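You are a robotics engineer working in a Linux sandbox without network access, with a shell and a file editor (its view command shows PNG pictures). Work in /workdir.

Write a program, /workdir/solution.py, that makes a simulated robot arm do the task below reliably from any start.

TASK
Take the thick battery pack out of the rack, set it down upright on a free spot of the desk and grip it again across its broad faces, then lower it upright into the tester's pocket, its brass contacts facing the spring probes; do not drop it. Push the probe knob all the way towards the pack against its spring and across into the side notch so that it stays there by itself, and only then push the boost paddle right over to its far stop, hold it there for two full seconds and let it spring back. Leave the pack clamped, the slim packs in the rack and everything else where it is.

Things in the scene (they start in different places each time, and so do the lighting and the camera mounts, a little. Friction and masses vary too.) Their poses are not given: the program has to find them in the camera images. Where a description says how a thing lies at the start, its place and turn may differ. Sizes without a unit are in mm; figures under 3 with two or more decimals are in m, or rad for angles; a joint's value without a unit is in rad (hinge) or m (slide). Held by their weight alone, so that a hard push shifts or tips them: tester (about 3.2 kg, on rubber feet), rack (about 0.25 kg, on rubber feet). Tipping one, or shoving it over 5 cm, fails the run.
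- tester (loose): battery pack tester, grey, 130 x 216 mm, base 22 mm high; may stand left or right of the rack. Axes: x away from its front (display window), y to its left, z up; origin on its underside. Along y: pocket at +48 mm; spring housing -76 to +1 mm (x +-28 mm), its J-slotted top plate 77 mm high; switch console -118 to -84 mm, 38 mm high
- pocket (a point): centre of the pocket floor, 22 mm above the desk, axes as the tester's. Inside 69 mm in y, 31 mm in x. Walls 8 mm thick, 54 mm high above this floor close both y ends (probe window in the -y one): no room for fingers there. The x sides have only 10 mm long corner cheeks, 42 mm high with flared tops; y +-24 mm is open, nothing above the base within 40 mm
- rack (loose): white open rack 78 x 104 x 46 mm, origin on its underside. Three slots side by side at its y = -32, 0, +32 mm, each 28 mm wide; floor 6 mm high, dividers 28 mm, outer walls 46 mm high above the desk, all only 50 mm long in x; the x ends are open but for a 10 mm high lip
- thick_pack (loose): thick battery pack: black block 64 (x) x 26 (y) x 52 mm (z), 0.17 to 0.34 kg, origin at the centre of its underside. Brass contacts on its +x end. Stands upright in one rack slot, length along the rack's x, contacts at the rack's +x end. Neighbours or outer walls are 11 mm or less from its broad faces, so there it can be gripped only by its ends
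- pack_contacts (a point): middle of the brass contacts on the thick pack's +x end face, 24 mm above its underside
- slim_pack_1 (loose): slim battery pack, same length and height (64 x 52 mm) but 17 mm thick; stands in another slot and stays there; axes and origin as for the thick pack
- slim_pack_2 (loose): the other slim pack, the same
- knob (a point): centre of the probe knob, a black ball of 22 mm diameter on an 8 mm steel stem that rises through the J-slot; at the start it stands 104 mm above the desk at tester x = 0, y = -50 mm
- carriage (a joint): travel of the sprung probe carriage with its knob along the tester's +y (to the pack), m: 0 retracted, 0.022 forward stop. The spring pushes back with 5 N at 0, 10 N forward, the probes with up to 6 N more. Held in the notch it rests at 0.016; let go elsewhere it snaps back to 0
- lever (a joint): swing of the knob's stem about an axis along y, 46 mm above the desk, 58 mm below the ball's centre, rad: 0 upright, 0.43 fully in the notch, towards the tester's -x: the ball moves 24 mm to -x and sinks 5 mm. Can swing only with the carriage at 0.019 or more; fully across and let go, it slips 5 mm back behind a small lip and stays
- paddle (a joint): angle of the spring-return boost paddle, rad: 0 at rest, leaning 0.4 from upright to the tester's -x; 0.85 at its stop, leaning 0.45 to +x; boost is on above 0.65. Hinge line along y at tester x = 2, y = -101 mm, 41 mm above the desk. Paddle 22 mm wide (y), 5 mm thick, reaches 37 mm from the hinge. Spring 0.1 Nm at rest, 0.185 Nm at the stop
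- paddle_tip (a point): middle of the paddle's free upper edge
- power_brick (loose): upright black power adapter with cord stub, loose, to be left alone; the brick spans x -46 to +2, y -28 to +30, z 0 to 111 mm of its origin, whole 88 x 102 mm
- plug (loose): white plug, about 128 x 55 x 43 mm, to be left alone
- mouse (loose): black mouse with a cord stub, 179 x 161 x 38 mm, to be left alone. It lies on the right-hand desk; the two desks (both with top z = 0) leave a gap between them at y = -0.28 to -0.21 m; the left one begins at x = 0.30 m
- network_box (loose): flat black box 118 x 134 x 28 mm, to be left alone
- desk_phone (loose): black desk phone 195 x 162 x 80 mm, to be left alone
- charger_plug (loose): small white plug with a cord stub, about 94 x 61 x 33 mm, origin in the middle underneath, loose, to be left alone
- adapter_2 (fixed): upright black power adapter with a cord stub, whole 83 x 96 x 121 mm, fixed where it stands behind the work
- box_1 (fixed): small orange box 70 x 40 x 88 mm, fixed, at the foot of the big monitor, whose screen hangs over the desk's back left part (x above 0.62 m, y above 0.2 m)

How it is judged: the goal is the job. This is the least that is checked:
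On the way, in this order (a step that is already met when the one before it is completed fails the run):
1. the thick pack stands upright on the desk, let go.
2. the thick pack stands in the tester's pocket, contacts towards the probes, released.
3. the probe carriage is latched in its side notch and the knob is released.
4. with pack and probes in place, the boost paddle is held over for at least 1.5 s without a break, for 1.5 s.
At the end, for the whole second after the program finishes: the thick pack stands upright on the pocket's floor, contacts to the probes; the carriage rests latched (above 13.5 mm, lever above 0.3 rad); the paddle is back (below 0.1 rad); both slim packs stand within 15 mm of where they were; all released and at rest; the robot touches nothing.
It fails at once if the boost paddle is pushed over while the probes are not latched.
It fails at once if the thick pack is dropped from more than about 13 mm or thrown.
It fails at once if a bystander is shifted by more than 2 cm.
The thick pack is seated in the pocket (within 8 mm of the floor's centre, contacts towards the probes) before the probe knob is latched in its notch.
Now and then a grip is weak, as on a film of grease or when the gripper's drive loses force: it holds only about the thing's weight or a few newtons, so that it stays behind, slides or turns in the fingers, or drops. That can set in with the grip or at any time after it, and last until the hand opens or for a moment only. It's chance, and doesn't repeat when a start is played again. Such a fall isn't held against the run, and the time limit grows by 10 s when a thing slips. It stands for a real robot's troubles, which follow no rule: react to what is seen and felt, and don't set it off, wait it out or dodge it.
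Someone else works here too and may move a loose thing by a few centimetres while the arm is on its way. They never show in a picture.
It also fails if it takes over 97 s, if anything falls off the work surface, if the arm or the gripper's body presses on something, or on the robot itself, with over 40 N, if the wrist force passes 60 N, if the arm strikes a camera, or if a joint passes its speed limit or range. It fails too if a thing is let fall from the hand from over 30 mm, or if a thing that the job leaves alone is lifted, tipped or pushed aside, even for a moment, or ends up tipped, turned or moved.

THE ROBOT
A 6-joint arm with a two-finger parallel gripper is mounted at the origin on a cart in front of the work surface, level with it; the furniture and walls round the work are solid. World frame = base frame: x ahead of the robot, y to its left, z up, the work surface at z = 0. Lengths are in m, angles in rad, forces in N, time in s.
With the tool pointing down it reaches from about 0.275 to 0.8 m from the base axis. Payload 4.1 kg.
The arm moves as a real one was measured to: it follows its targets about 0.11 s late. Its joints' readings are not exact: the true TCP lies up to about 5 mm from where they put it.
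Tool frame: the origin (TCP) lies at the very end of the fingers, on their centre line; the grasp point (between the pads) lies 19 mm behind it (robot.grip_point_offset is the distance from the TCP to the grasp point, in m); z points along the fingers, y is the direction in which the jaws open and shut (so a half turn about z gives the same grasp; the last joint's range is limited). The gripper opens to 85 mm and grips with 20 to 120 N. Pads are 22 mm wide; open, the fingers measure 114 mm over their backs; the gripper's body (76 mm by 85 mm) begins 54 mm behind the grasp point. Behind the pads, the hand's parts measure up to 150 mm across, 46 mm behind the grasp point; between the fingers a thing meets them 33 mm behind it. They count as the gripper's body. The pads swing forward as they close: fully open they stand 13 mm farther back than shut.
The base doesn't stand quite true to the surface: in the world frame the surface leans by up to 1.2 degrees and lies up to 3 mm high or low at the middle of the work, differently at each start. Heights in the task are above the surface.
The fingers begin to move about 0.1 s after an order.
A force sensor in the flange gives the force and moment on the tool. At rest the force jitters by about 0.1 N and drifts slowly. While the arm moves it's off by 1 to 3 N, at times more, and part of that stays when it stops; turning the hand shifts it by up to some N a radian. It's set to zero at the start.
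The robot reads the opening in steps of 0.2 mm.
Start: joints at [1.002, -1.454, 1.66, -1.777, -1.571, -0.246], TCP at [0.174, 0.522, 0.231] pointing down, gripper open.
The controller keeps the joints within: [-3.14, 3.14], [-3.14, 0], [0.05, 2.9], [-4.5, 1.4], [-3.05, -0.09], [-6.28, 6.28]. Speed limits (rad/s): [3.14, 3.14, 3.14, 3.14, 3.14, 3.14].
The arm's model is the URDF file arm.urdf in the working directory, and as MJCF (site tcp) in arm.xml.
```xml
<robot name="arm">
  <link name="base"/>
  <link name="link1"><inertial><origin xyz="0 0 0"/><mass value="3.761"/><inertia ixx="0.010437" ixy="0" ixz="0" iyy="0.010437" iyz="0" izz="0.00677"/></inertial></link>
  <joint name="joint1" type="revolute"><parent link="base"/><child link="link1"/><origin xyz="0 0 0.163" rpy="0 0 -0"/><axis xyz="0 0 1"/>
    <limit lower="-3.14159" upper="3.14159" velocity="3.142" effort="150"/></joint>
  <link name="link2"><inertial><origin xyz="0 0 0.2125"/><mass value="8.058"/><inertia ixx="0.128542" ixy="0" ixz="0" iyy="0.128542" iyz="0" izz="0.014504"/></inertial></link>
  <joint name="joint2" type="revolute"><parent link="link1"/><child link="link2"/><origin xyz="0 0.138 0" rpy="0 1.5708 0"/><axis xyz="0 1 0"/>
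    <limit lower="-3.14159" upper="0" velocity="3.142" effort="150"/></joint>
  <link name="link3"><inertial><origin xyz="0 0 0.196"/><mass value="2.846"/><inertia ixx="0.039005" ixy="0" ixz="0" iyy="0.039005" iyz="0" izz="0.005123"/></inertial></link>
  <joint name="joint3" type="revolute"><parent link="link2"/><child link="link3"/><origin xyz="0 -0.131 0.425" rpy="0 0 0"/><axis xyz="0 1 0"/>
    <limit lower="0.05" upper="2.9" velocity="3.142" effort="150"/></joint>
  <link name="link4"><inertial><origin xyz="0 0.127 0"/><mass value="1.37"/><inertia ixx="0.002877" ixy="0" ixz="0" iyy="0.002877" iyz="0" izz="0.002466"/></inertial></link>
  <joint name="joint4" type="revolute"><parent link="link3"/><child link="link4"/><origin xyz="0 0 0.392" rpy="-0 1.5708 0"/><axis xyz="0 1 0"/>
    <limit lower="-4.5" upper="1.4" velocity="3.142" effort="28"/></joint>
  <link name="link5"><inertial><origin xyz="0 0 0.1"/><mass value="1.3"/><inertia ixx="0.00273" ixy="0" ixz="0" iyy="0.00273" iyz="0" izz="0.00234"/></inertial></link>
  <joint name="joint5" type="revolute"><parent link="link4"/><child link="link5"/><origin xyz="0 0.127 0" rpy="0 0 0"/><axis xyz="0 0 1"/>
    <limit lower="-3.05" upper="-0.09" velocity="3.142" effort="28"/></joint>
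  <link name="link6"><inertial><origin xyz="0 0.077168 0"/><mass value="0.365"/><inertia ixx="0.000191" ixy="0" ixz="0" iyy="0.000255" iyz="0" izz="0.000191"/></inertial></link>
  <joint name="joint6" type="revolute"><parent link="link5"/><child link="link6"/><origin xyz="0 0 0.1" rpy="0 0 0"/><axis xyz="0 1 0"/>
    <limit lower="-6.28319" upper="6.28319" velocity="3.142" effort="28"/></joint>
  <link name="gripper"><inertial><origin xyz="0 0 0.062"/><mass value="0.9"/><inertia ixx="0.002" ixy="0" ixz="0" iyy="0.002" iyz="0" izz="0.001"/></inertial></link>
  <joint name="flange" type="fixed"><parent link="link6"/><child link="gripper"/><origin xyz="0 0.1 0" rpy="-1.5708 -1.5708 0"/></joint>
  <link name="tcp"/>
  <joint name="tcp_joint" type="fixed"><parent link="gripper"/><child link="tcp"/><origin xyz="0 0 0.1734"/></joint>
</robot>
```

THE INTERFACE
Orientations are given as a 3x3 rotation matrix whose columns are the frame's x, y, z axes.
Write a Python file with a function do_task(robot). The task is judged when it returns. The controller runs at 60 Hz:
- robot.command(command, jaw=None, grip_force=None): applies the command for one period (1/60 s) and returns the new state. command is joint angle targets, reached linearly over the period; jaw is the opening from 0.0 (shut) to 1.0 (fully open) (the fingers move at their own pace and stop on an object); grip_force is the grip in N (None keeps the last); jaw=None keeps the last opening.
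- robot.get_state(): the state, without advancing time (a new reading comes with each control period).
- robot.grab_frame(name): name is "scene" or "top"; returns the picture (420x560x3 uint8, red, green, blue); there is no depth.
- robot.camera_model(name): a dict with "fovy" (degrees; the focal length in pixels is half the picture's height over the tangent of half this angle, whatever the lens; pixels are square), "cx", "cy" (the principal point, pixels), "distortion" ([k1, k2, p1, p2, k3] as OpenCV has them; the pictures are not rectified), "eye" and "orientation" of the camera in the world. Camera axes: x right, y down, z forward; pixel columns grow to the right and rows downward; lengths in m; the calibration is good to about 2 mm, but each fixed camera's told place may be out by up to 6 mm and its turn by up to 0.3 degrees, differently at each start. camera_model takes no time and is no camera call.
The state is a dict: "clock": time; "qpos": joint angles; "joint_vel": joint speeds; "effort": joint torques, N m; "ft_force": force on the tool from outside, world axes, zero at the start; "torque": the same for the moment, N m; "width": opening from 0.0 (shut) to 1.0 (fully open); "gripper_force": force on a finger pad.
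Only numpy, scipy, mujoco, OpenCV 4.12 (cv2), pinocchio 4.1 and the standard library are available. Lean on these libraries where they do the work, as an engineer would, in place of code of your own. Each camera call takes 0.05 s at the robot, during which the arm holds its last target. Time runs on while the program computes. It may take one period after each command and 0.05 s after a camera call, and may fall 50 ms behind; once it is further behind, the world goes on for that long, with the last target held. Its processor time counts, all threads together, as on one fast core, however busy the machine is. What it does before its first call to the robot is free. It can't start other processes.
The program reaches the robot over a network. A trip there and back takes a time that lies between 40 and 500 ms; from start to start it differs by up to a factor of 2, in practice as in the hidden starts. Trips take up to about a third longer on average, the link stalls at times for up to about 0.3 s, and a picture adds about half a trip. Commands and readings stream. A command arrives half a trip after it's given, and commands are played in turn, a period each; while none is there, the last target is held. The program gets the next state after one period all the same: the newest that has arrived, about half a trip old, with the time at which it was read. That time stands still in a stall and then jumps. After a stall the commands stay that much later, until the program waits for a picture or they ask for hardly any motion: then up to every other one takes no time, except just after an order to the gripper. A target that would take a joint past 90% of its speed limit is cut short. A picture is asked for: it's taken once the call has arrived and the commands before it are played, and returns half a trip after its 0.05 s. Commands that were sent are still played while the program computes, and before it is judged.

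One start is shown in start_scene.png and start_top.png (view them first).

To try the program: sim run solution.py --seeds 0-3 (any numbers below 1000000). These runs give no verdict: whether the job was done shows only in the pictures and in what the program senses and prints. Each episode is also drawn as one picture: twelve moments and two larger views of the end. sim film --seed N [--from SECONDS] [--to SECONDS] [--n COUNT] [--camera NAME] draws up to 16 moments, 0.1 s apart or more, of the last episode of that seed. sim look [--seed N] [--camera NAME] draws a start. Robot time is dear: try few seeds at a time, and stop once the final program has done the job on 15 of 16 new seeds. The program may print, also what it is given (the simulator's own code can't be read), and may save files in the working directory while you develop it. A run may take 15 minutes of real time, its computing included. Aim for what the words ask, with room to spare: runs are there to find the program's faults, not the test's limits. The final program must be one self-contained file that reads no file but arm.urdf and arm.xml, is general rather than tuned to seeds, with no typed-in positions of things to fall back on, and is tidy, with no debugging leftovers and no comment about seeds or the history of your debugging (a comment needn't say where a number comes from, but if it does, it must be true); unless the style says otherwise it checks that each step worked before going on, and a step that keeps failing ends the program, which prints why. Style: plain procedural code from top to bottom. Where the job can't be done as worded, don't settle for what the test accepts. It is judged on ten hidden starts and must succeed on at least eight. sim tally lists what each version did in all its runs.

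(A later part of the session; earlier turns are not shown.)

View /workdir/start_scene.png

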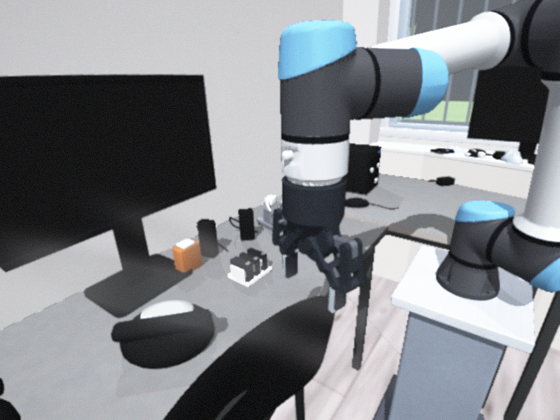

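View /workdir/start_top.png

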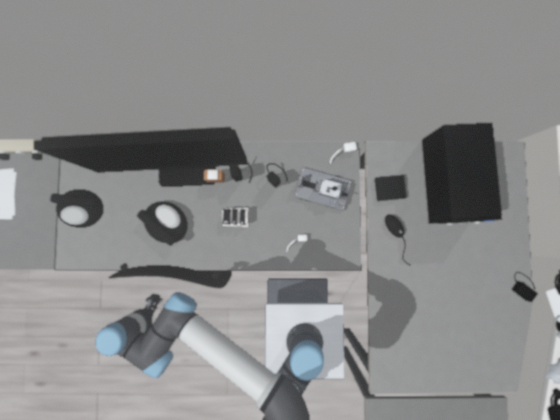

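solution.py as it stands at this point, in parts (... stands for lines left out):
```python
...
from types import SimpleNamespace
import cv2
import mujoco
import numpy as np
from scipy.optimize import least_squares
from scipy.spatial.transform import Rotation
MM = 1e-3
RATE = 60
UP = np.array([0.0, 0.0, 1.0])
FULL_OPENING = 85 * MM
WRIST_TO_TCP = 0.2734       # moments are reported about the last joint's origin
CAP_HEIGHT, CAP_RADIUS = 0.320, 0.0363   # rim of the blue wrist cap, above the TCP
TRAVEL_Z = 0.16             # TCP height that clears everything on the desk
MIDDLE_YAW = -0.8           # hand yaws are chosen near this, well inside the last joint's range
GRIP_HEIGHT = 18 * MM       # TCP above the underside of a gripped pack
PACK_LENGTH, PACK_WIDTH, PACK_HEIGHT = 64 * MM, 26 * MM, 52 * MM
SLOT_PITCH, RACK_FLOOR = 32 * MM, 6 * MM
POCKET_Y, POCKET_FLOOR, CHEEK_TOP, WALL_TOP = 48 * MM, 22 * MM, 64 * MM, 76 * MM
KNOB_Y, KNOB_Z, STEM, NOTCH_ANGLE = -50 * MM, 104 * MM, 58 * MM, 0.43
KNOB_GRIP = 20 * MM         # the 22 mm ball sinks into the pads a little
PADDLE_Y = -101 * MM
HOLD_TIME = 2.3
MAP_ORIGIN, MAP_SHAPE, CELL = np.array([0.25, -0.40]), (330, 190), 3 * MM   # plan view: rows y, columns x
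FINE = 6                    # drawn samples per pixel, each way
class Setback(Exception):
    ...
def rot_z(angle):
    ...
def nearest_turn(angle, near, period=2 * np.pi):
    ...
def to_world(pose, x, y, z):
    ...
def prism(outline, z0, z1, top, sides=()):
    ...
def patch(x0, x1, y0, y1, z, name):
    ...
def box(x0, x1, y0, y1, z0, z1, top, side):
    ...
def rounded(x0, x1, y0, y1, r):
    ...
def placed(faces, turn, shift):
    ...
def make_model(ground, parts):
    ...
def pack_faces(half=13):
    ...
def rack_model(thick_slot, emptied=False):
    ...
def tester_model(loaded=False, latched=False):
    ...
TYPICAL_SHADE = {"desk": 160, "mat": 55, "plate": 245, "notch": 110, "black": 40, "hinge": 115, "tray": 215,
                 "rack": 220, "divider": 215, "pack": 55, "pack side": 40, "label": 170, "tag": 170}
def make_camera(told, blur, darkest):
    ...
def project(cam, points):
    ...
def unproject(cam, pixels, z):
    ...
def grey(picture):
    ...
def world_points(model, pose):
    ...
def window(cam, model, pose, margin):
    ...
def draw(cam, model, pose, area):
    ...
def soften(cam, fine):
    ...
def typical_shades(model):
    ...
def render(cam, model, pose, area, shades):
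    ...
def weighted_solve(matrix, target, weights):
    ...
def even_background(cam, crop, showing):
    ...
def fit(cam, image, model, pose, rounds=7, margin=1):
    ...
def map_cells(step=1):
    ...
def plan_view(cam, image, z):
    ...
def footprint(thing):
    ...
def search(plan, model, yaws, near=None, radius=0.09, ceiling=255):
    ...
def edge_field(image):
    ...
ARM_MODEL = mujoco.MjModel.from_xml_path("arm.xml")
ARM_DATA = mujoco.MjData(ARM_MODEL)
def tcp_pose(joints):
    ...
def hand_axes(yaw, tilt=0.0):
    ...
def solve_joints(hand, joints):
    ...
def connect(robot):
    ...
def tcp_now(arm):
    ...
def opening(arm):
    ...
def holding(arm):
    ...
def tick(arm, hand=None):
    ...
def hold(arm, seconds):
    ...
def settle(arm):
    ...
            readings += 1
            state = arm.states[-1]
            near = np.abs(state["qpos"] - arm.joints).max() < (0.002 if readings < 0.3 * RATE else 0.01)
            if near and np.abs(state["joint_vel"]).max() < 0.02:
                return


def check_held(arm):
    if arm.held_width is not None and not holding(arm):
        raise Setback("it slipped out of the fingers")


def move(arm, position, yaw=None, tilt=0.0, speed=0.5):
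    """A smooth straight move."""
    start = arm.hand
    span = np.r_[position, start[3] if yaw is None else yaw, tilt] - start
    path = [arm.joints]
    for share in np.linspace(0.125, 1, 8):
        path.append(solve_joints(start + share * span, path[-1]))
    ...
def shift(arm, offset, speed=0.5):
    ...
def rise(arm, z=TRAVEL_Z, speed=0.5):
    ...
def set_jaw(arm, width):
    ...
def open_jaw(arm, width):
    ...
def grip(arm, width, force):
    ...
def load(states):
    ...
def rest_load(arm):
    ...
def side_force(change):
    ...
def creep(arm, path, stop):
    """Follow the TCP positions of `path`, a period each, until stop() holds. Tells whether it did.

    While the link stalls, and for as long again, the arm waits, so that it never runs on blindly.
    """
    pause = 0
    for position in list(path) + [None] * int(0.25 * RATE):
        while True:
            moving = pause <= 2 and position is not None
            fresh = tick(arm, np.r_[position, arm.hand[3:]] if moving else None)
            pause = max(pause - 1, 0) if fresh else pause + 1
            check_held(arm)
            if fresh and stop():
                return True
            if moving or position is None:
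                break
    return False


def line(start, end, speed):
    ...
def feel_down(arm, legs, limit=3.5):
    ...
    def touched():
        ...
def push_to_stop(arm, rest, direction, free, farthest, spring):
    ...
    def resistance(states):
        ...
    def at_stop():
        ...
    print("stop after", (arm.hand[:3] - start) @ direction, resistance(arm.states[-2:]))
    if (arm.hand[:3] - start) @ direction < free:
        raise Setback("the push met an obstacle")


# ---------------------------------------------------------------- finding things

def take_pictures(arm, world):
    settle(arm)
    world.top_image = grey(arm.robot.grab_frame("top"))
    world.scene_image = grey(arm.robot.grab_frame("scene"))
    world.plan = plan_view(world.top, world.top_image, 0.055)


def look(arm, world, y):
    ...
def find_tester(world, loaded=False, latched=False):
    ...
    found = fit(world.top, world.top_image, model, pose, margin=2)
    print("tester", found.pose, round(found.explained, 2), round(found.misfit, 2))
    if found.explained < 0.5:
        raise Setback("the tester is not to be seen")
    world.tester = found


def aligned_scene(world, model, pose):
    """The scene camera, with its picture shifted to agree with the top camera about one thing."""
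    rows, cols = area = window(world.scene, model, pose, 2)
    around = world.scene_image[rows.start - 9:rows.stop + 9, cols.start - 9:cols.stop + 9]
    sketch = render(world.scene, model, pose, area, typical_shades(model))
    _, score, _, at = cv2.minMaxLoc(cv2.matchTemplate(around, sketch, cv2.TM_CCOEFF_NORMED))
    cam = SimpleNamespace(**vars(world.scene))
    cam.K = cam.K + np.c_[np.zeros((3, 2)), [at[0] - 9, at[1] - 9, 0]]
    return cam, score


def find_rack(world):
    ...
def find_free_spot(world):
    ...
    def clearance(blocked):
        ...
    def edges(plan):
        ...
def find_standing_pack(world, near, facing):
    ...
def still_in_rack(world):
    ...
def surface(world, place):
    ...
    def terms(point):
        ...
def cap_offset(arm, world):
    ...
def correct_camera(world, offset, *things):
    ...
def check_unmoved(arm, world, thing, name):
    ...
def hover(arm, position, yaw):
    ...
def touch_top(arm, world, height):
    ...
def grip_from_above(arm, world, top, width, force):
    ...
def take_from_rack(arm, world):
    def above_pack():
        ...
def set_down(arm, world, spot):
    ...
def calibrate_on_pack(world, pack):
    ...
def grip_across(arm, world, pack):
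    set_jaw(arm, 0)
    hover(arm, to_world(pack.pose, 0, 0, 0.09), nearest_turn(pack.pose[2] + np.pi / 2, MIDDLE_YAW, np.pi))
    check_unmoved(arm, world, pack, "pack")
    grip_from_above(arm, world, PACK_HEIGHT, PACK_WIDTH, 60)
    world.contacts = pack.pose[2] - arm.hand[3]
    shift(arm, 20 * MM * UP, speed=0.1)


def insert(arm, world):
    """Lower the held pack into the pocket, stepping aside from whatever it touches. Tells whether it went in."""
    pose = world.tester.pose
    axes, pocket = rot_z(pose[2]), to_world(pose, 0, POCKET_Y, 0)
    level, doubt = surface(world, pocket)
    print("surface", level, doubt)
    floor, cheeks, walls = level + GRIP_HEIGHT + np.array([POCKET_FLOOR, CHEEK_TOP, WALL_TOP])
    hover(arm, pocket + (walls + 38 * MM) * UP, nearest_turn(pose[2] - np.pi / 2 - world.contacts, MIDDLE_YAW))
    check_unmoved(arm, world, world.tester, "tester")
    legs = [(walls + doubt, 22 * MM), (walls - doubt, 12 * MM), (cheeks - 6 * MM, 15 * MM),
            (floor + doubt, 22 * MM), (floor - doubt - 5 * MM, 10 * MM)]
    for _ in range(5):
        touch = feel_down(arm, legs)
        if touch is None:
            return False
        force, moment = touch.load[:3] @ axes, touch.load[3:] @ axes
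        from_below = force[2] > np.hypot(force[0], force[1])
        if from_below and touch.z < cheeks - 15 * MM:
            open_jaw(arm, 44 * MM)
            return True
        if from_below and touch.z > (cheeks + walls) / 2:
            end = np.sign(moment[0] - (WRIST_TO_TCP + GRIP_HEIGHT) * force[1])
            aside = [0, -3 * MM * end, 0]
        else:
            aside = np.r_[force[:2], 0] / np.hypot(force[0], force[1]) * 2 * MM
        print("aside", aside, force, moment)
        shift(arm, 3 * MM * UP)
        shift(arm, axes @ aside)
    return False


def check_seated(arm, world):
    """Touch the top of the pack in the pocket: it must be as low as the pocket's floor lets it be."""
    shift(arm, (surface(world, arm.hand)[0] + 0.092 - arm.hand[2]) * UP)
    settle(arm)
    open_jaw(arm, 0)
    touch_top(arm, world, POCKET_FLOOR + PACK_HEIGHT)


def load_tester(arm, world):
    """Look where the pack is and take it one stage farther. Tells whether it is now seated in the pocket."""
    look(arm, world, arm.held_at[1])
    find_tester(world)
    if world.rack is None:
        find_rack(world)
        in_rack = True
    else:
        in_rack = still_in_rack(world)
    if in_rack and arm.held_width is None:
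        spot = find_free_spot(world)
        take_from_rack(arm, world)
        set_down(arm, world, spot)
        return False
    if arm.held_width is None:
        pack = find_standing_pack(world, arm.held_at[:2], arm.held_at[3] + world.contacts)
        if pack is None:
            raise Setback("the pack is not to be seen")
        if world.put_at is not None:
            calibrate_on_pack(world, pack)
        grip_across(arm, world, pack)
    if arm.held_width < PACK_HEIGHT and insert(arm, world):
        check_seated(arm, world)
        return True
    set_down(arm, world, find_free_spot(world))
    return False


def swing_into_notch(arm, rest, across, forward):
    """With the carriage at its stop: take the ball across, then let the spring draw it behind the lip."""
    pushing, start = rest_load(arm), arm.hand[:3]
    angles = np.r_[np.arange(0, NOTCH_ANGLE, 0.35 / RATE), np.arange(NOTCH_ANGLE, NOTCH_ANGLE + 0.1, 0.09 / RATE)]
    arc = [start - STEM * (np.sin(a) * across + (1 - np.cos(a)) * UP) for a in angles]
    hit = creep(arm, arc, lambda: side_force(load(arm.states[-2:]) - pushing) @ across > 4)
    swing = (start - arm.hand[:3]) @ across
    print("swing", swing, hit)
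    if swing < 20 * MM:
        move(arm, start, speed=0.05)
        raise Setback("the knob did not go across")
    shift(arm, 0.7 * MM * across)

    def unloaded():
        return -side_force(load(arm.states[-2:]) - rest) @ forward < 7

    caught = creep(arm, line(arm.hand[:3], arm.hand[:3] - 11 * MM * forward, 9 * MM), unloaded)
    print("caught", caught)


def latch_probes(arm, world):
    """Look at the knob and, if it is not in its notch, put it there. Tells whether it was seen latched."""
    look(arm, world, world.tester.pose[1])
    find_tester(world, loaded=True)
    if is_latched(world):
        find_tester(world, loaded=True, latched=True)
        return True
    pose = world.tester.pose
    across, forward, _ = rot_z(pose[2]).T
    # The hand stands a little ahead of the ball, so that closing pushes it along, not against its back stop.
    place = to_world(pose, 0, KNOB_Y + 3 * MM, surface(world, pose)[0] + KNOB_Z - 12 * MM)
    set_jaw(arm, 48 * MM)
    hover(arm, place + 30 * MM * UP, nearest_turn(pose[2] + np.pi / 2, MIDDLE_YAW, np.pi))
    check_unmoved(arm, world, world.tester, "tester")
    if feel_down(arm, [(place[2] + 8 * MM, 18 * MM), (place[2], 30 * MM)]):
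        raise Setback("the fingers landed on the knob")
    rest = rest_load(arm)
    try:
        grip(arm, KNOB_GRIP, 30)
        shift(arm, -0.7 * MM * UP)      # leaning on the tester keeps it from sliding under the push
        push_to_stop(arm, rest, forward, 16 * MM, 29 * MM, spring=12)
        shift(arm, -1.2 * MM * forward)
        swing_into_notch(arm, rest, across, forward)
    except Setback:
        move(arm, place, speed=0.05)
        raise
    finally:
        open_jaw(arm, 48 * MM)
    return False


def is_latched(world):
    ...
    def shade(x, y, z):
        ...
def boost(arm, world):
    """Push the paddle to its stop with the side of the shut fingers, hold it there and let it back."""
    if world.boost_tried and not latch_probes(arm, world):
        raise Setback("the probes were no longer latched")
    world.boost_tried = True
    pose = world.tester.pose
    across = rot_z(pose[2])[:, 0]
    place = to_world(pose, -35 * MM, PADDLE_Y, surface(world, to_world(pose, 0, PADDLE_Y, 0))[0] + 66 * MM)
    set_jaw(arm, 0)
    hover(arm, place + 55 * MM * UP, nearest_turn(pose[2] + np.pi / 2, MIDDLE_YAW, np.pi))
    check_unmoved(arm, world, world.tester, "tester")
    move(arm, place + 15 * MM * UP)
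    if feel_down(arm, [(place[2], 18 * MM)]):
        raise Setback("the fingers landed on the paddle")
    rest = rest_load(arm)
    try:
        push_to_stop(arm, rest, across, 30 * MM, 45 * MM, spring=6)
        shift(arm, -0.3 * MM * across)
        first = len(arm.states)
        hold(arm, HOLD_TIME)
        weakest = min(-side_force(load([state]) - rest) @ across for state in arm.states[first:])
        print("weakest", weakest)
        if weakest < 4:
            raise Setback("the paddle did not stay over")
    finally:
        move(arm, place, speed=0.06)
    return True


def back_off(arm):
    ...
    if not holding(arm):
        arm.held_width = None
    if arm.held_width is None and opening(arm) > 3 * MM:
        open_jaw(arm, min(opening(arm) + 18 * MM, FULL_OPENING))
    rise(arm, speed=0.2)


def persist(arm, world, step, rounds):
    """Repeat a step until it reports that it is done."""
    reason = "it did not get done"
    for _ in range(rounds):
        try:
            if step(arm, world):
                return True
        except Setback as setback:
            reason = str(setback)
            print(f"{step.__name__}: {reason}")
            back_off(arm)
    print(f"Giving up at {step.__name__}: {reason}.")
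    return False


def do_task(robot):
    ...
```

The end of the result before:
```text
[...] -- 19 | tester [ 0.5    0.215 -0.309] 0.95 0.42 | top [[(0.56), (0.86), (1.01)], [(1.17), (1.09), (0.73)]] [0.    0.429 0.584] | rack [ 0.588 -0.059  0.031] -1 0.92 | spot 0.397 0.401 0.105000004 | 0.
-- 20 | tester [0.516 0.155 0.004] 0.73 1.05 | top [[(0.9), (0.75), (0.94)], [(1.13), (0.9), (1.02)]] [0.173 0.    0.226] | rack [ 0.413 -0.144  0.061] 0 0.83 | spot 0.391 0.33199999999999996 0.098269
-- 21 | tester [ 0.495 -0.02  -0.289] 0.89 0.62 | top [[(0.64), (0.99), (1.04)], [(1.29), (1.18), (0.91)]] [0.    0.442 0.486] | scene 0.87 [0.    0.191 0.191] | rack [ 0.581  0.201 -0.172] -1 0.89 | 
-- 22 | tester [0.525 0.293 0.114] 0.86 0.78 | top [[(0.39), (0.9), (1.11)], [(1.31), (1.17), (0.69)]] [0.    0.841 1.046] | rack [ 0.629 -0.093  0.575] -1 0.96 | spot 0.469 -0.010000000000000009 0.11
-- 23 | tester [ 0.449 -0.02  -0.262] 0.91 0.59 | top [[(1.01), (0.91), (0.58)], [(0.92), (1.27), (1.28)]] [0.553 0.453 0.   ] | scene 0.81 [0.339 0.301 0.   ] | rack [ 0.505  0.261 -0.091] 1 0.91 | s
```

```bash
cd /workdir; python - <<'E'
s=open('solution.py').read()
def rep(a,b):
    global s
    assert s.count(a)==1,(s.count(a),a)
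    s=s.replace(a,b)
def between(a,b,new):
    global s
    i=s.index(a); j=s.index(b,i) if b else len(s)
    s=s[:i]+new+s[j:]
between('def take_pictures','def aligned_scene','''def look(arm, world):
    """Draw the hand back to the desk's front edge, take both pictures and find the tester."""
    rise(arm)
    if arm.hand[0] > 0.37 or arm.hand[1] > 0.3:
        aside = np.clip(arm.hand[1] + (0.1 if arm.hand[1] < 0.1 else -0.1), -0.05, 0.25)
        move(arm, [0.36 if holding(arm) else 0.31, aside, TRAVEL_Z + 0.02], speed=0.3 if holding(arm) else 0.6)
    settle(arm)
    world.top_image = grey(arm.robot.grab_frame("top"))
    world.scene_image = grey(arm.robot.grab_frame("scene"))
    world.plan = plan_view(world.top, world.top_image, 0.055)
    find_tester(world)


def find_tester(world):
    model = tester_model(world.loaded, world.latched)
    if world.tester is None:
        pose = search(world.plan, model, np.radians(np.arange(-180, 180, 10)))
    else:
        pose = search(world.plan, model, world.tester.pose[2] + np.radians(np.arange(-24, 25, 6)), world.tester.pose)
    found = fit(world.top, world.top_image, model, pose, margin=2)
    print("tester", found.pose, round(found.explained, 2), round(found.misfit, 2))
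    if found.explained < 0.5:
        raise Setback("the tester is not to be seen")
    world.tester = found


''')
between('def load_tester','def swing_into_notch','''def load_tester(arm, world):
    """Bring the pack into the pocket, from wherever it has got to."""
    if world.rack is None:
        find_rack(world)
    if not holding(arm) and still_in_rack(world):
        world.spot = find_free_spot(world)
        take_from_rack(arm, world)
    if holding(arm) and arm.held_width > PACK_HEIGHT:
        set_down(arm, world, world.spot)
        look(arm, world)
    if not holding(arm):
        pack = find_standing_pack(world, arm.held_at[:2], arm.held_at[3] + world.contacts)
        if pack is None:
            raise Setback("the pack is not to be seen")
        if world.put_at is not None:
            calibrate_on_pack(world, pack)
        grip_across(arm, world, pack)
    if not insert(arm, world):
        set_down(arm, world, find_free_spot(world))
        raise Setback("the pack did not go into the pocket")
    check_seated(arm, world)
    world.loaded = True


''')
rep('''    """Look at the knob and, if it is not in its notch, put it there. Tells whether it was seen latched."""
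    look(arm, world, world.tester.pose[1])
    find_tester(world, loaded=True)
    if is_latched(world):
        find_tester(world, loaded=True, latched=True)
        return True
    pose''','''    """Put the knob into its notch and see that it stays there."""
    if not is_latched(world):
        work_knob(arm, world)
        world.latched = True
        look(arm, world)
    world.latched = is_latched(world)
    if not world.latched:
        raise Setback("the knob did not stay in its notch")


def work_knob(arm, world):
    pose''')
rep('''        open_jaw(arm, 48 * MM)
    return False
''','''        open_jaw(arm, 48 * MM)
''')
rep('''    if world.boost_tried and not latch_probes(arm, world):
        raise Setback("the probes were no longer latched")
    world.boost_tried = True
''','''    latch_probes(arm, world)
''')
rep('''        move(arm, place, speed=0.06)
    return True
''','''        move(arm, place, speed=0.08)
''')
between('def persist',None,'''def persist(arm, world, step, tries):
    """Try a step until it works, with a fresh look after each setback. Tells whether it did."""
    for attempt in range(tries):
        try:
            if attempt:
                back_off(arm)
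                look(arm, world)
            step(arm, world)
            return True
        except Setback as setback:
            print(f"Setback in {step.__name__}: {setback}.")
    print(f"Giving up: {step.__name__} failed {tries} times.")
    return False


def do_task(robot):
    arm = connect(robot)
    world = SimpleNamespace(top=make_camera(robot.camera_model("top"), 1.0, 0.56),
                            scene=make_camera(robot.camera_model("scene"), 0.7, 0.0),
                            tester=None, rack=None, touches=[], put_at=None, loaded=False, latched=False)
    rise(arm, 0.25)
    for step, tries in ((look, 2), (load_tester, 6), (latch_probes, 4), (boost, 3), (look, 2)):
        if not persist(arm, world, step, tries):
            return
    is_latched(world)
    print("Done.")
''')
rep('''        print("aside", aside, force, moment)
        shift(arm, 3 * MM * UP)
''','''        print("aside", aside, force, moment)
        shift(arm, 3 * MM * UP)
        check_unmoved(arm, world, world.tester, "tester")
''')
rep('''    check_unmoved(arm, world, pack, "pack")
''','''    print("CAP pack", cap_offset(arm, world))
    check_unmoved(arm, world, pack, "pack")
''')
rep('''    check_unmoved(arm, world, world.tester, "tester")
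    legs''','''    print("CAP pocket", cap_offset(arm, world) @ axes[:2, :2])
    check_unmoved(arm, world, world.tester, "tester")
    legs''')
rep('''    rise(arm)
    check_held(arm)
    move(arm, np.r_[position[:2], max(position[2], TRAVEL_Z)], yaw, speed=0.5 if arm.held_width is None else 0.3)
    check_held(arm)
    if position[2] < TRAVEL_Z:
        move(arm, position)
''','''    z = TRAVEL_Z if np.linalg.norm(position[:2] - arm.hand[:2]) > 0.11 or holding(arm) else position[2]
    rise(arm, z)
    check_held(arm)
    move(arm, np.r_[position[:2], max(position[2], z)], yaw, speed=0.35 if holding(arm) else 0.6)
    check_held(arm)
    if position[2] < z:
        move(arm, position)
''')
open('solution.py','w').write(s)
E
cat > dev.sh <<'E'
cat solution.py rec.py > dev.py; sim run dev.py --seeds $1 | sed "s/np.float64//g" > last.txt; cat last.txt >> all.txt
grep -v -e surface -e 'top \[' -e ' scene ' -e 'drawn' -e 'in rack' -e printed -e caught last.txt | cut -c1-${2:-170}
E
sh dev.sh 23,3-5
```

```text
seed 23: ran (67.13 s, 0.59 s of it while the program computed)
  peaks (forces smoothed over 0.04 s; joint_speed as a share of its limit): {'wrist_N': 21.6, 'joint_speed': 0.68}; upsets: ['tester was moved 27 mm at 27.1 s']
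      1.8 tester [ 0.4487 -0.0203 -0.2625] 0.91 0.58
      2.0 rack [ 0.5034  0.2612 -0.0915] 1 0.85
      2.0 spot 0.391 0.374 0.096534885
      3.6 cap [ 0.0005 -0.0008]
      3.8 unmoved? rack 0.97 [0 0]
      5.9 touch 0.0612 [-4.3473 -1.0011 14.5661 -0.4548  1.2196 -0.0164]
     15.6 touch 0.0195 [-2.8575 -1.5601 16.6804 -0.5464  0.7117 -0.0363]
     17.8 tester [ 0.4496 -0.0213 -0.2683] 0.92 0.59
     17.8 pack [ 0.3967  0.372  -1.8372] 0.98 {'desk': 147, 'label': 135, 'pack': 51, 'pack side': 46, 'tag': 166} 50 149
     17.8 pack error [-0.0005 -0.0059] -0.003914485865136541
     19.9 CAP pack [-0.0011  0.0005]
     20.0 unmoved? pack 0.95 [0 0]
     22.1 touch 0.053 [-3.1067 -3.2648 16.4744 -0.9131  0.92   -0.0074]
     28.6 CAP pocket [-0.0004 -0.0003]
     28.7 unmoved? tester 0.71 [-8  0]
     28.7 Setback in load_tester: the tester has been moved.
     30.4 tester [ 0.4707 -0.0043 -0.2681] 0.92 0.57
     31.9 CAP pocket [-0.001  -0.0001]
     32.0 unmoved? tester 0.8 [0 0]
     37.8 touch 0.0451 [-4.7797  1.3477 20.333   0.1627  1.2567 -0.0209]
     40.8 touch 0.0789 [-4.7456  0.0358 19.7303  0.0856  1.3938  0.0015]
     41.0 latched? 212.69312 84.739395 227.91803
     42.9 unmoved? tester 0.7 [0 0]
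     48.5 stop after 0.024666666666666663 17.04802214272341
     51.1 swing 0.02767934500428754 True
     54.3 tester [ 0.4715 -0.004  -0.2767] 0.89 0.67
     54.3 latched? 73.601105 198.47531 228.75984
     54.3 latched? 73.601105 198.47531 228.75984
     54.3 latched? 73.601105 198.47531 228.75984
     55.8 unmoved? tester 0.93 [0 0]
     60.7 stop after 0.03613333333333331 9.431369448605107
     63.2 weakest 7.920241437286946
     65.7 tester [ 0.4722 -0.0043 -0.2661] 0.89 0.63
     65.7 latched? 78.299515 201.5239 228.66344
     65.7 Done.
    data/r71352.pkl
seed 3: ran (65.28 s, 0.52 s of it while the program computed)
  peaks (forces smoothed over 0.04 s; joint_speed as a share of its limit): {'wrist_N': 24.64, 'joint_speed': 0.68}; upsets: ['tester was moved 25 mm at 2.5 s']
      1.8 tester [0.4596 0.2984 0.0532] 0.94 0.48
      2.0 rack [ 0.4292 -0.0448 -0.358 ] 0 0.94
      2.0 spot 0.544 0.07700000000000001 0.104934886
      3.9 cap [-0.0001  0.0024]
      4.0 unmoved? rack 0.73 [0 0]
      7.0 touch 0.0541 [-5.6178  2.2485 22.3757  0.6432  1.5456  0.0018]
     15.7 touch 0.0182 [-3.2124 -0.5285 16.8429  0.4269  0.9787  0.0875]
     18.1 tester [0.4465 0.3222 0.0568] 0.93 0.48
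     18.1 pack [ 0.5442  0.0762 -1.3513] 0.96 {'desk': 164, 'label': 157, 'pack': 109, 'pack side': 92, 'tag': 206} 108 154
     18.1 pack error [-0.0008  0.0001] 0.01954622350968549
     20.6 CAP pack [-0.0003 -0.0017]
     20.8 unmoved? pack 0.87 [0 0]
     22.4 touch 0.0515 [-4.0528  1.5739 16.6766  0.3791  1.0416  0.0067]
     28.8 CAP pocket [ 0.0019 -0.0038]
     28.9 unmoved? tester 0.54 [0 0]
     35.2 touch 0.0398 [-2.9675 -1.8113 15.2674 -0.2693  0.6659  0.0158]
     38.8 touch 0.0736 [-3.2119 -3.5818 15.0021 -0.8415  0.7925 -0.0035]
     39.0 latched? 232.70915 95.76164 252.19594
     41.0 unmoved? tester 0.6 [0 0]
     46.3 stop after 0.02369387755102041 17.423840802680512
     49.0 swing 0.02813694012108265 True
     51.9 tester [0.445 0.326 0.074] 0.81 0.9
     51.9 latched? 83.22362 202.08307 251.65349
     51.9 latched? 83.22362 202.08307 251.65349
     51.9 latched? 83.22362 202.08307 251.65349
     53.3 unmoved? tester 0.86 [0 0]
     58.7 stop after 0.03829646017699113 8.808842597975923
     61.2 weakest 7.440199989213475
     63.8 tester [0.4452 0.3261 0.0679] 0.71 1.04
     63.8 latched? 82.3588 200.30602 252.36977
     63.8 Done.
    data/r69957.pkl
seed 4: ran (61.91 s, 0.38 s of it while the program computed)
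  peaks (forces smoothed over 0.04 s; joint_speed as a share of its limit): {'wrist_N': 22.46, 'joint_speed': 0.68}
      1.8 tester [ 0.5158  0.0418 -0.2936] 0.9 0.68
      1.9 rack [0.3958 0.3753 0.0286] 1 0.93
      2.0 spot 0.514 0.251 0.10558138
      3.5 cap [ 0.0059 -0.003 ]
      3.7 unmoved? rack 0.82 [0 0]
      5.7 touch 0.0644 [-5.5799 -3.0377 16.6173 -0.9332  1.5868 -0.0033]
     14.7 touch 0.0239 [-4.7547 -1.4904 18.0329 -0.8966  1.6199 -0.0987]
     17.0 tester [ 0.5217  0.0388 -0.2933] 0.9 0.68
     17.0 pack [ 0.516   0.2519 -1.8584] 0.99 {'desk': 191, 'label': 205, 'pack': 83, 'pack side': 78, 'tag': 193} 75 187
     17.0 pack error [ 0.0014 -0.0015] 0.0059508457655217395
     19.1 CAP pack [-0.0003 -0.0003]
     19.3 unmoved? pack 0.92 [0 0]
     21.0 touch 0.0573 [-4.939  -2.8117 16.9868 -0.7973  1.4601 -0.0007]
     26.5 CAP pocket [-0.0011 -0.0016]
     26.6 unmoved? tester 0.81 [0 0]
     32.3 touch 0.0458 [-5.9081 -0.0503 19.7035  0.0876  1.8781  0.0022]
     35.2 touch 0.0797 [-4.7782 -0.3331 16.3665 -0.1001  1.4047 -0.0022]
     35.5 latched? 233.86652 100.29358 252.28676
     37.4 unmoved? tester 0.68 [0 0]
     42.5 stop after 0.022500000000000003 17.22602444648178
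     45.0 swing 0.027755767555597975 True
     48.4 tester [ 0.5213  0.038  -0.2978] 0.94 0.47
     48.4 latched? 87.21513 218.75824 251.442
     48.4 latched? 87.21513 218.75824 251.442
     48.4 latched? 87.21513 218.75824 251.442
     49.9 unmoved? tester 0.91 [0 0]
     55.3 stop after 0.038333333333333296 10.109407086066758
     57.8 weakest 9.681657421939308
     60.5 tester [ 0.5217  0.038  -0.2952] 0.94 0.48
     60.5 latched? 89.04751 218.76334 250.39899
     60.5 Done.
    data/r22042.pkl
seed 5: ran (64.95 s, 0.59 s of it while the program computed)
  peaks (forces smoothed over 0.04 s; joint_speed as a share of its limit): {'wrist_N': 27.85, 'joint_speed': 0.68}
      1.8 tester [ 0.4587  0.3793 -0.1487] 0.88 0.58
      2.0 rack [ 0.6315 -0.0902 -0.0375] -1 0.93
      2.1 spot 0.571 0.07400000000000001 0.11386047
      4.4 cap [ 0.0014 -0.0036]
      4.6 unmoved? rack 0.7 [0 0]
      7.4 touch 0.0565 [-4.0997  0.9795 12.5385  0.3679  0.9878  0.0111]
     16.4 touch 0.0228 [-2.9602 -0.6279 16.3945  0.3328  0.9998  0.086 ]
     18.9 tester [ 0.4601  0.3758 -0.1479] 0.93 0.53
     18.9 pack [ 0.5697  0.073  -1.7718] 0.92 {'desk': 186, 'label': 166, 'pack': 100, 'pack side': 82, 'tag': 191} 88 175
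     18.9 pack error [-0.0013  0.0013] -0.0010113037994123886
     21.4 CAP pack [-0.0001 -0.0003]
     21.6 unmoved? pack 0.94 [0 0]
     23.2 touch 0.0531 [-4.4078 -0.2974 16.6934 -0.0094  1.233   0.0103]
     29.9 CAP pocket [0.0014 0.002 ]
     30.0 unmoved? tester 0.73 [0 0]
     35.7 touch 0.0479 [-2.27   -1.8054 14.1856 -0.5042  0.8958  0.0153]
     38.6 touch 0.0818 [-2.9246 -1.8794 12.6604 -0.5354  0.7984 -0.0129]
     38.8 latched? 233.28888 97.010124 249.14073
     40.8 unmoved? tester 0.59 [0 0]
     45.8 stop after 0.02223469387755097 17.9217571928247
     48.3 swing 0.02775576755559798 True
     51.7 tester [ 0.4601  0.3761 -0.1545] 0.84 0.84
     51.7 latched? 86.683495 193.91159 248.12218
     51.7 latched? 86.683495 193.91159 248.12218
     51.7 latched? 86.683495 193.91159 248.12218
     52.6 unmoved? tester 0.88 [0 0]
     58.4 stop after 0.038800000000000015 8.84363911590695
     60.9 weakest 7.750293903203681
     63.5 tester [ 0.4615  0.3763 -0.1569] 0.9 0.63
     63.5 latched? 93.998924 193.83853 248.88826
     63.5 Done.
    data/r7699.pkl
4 run
```

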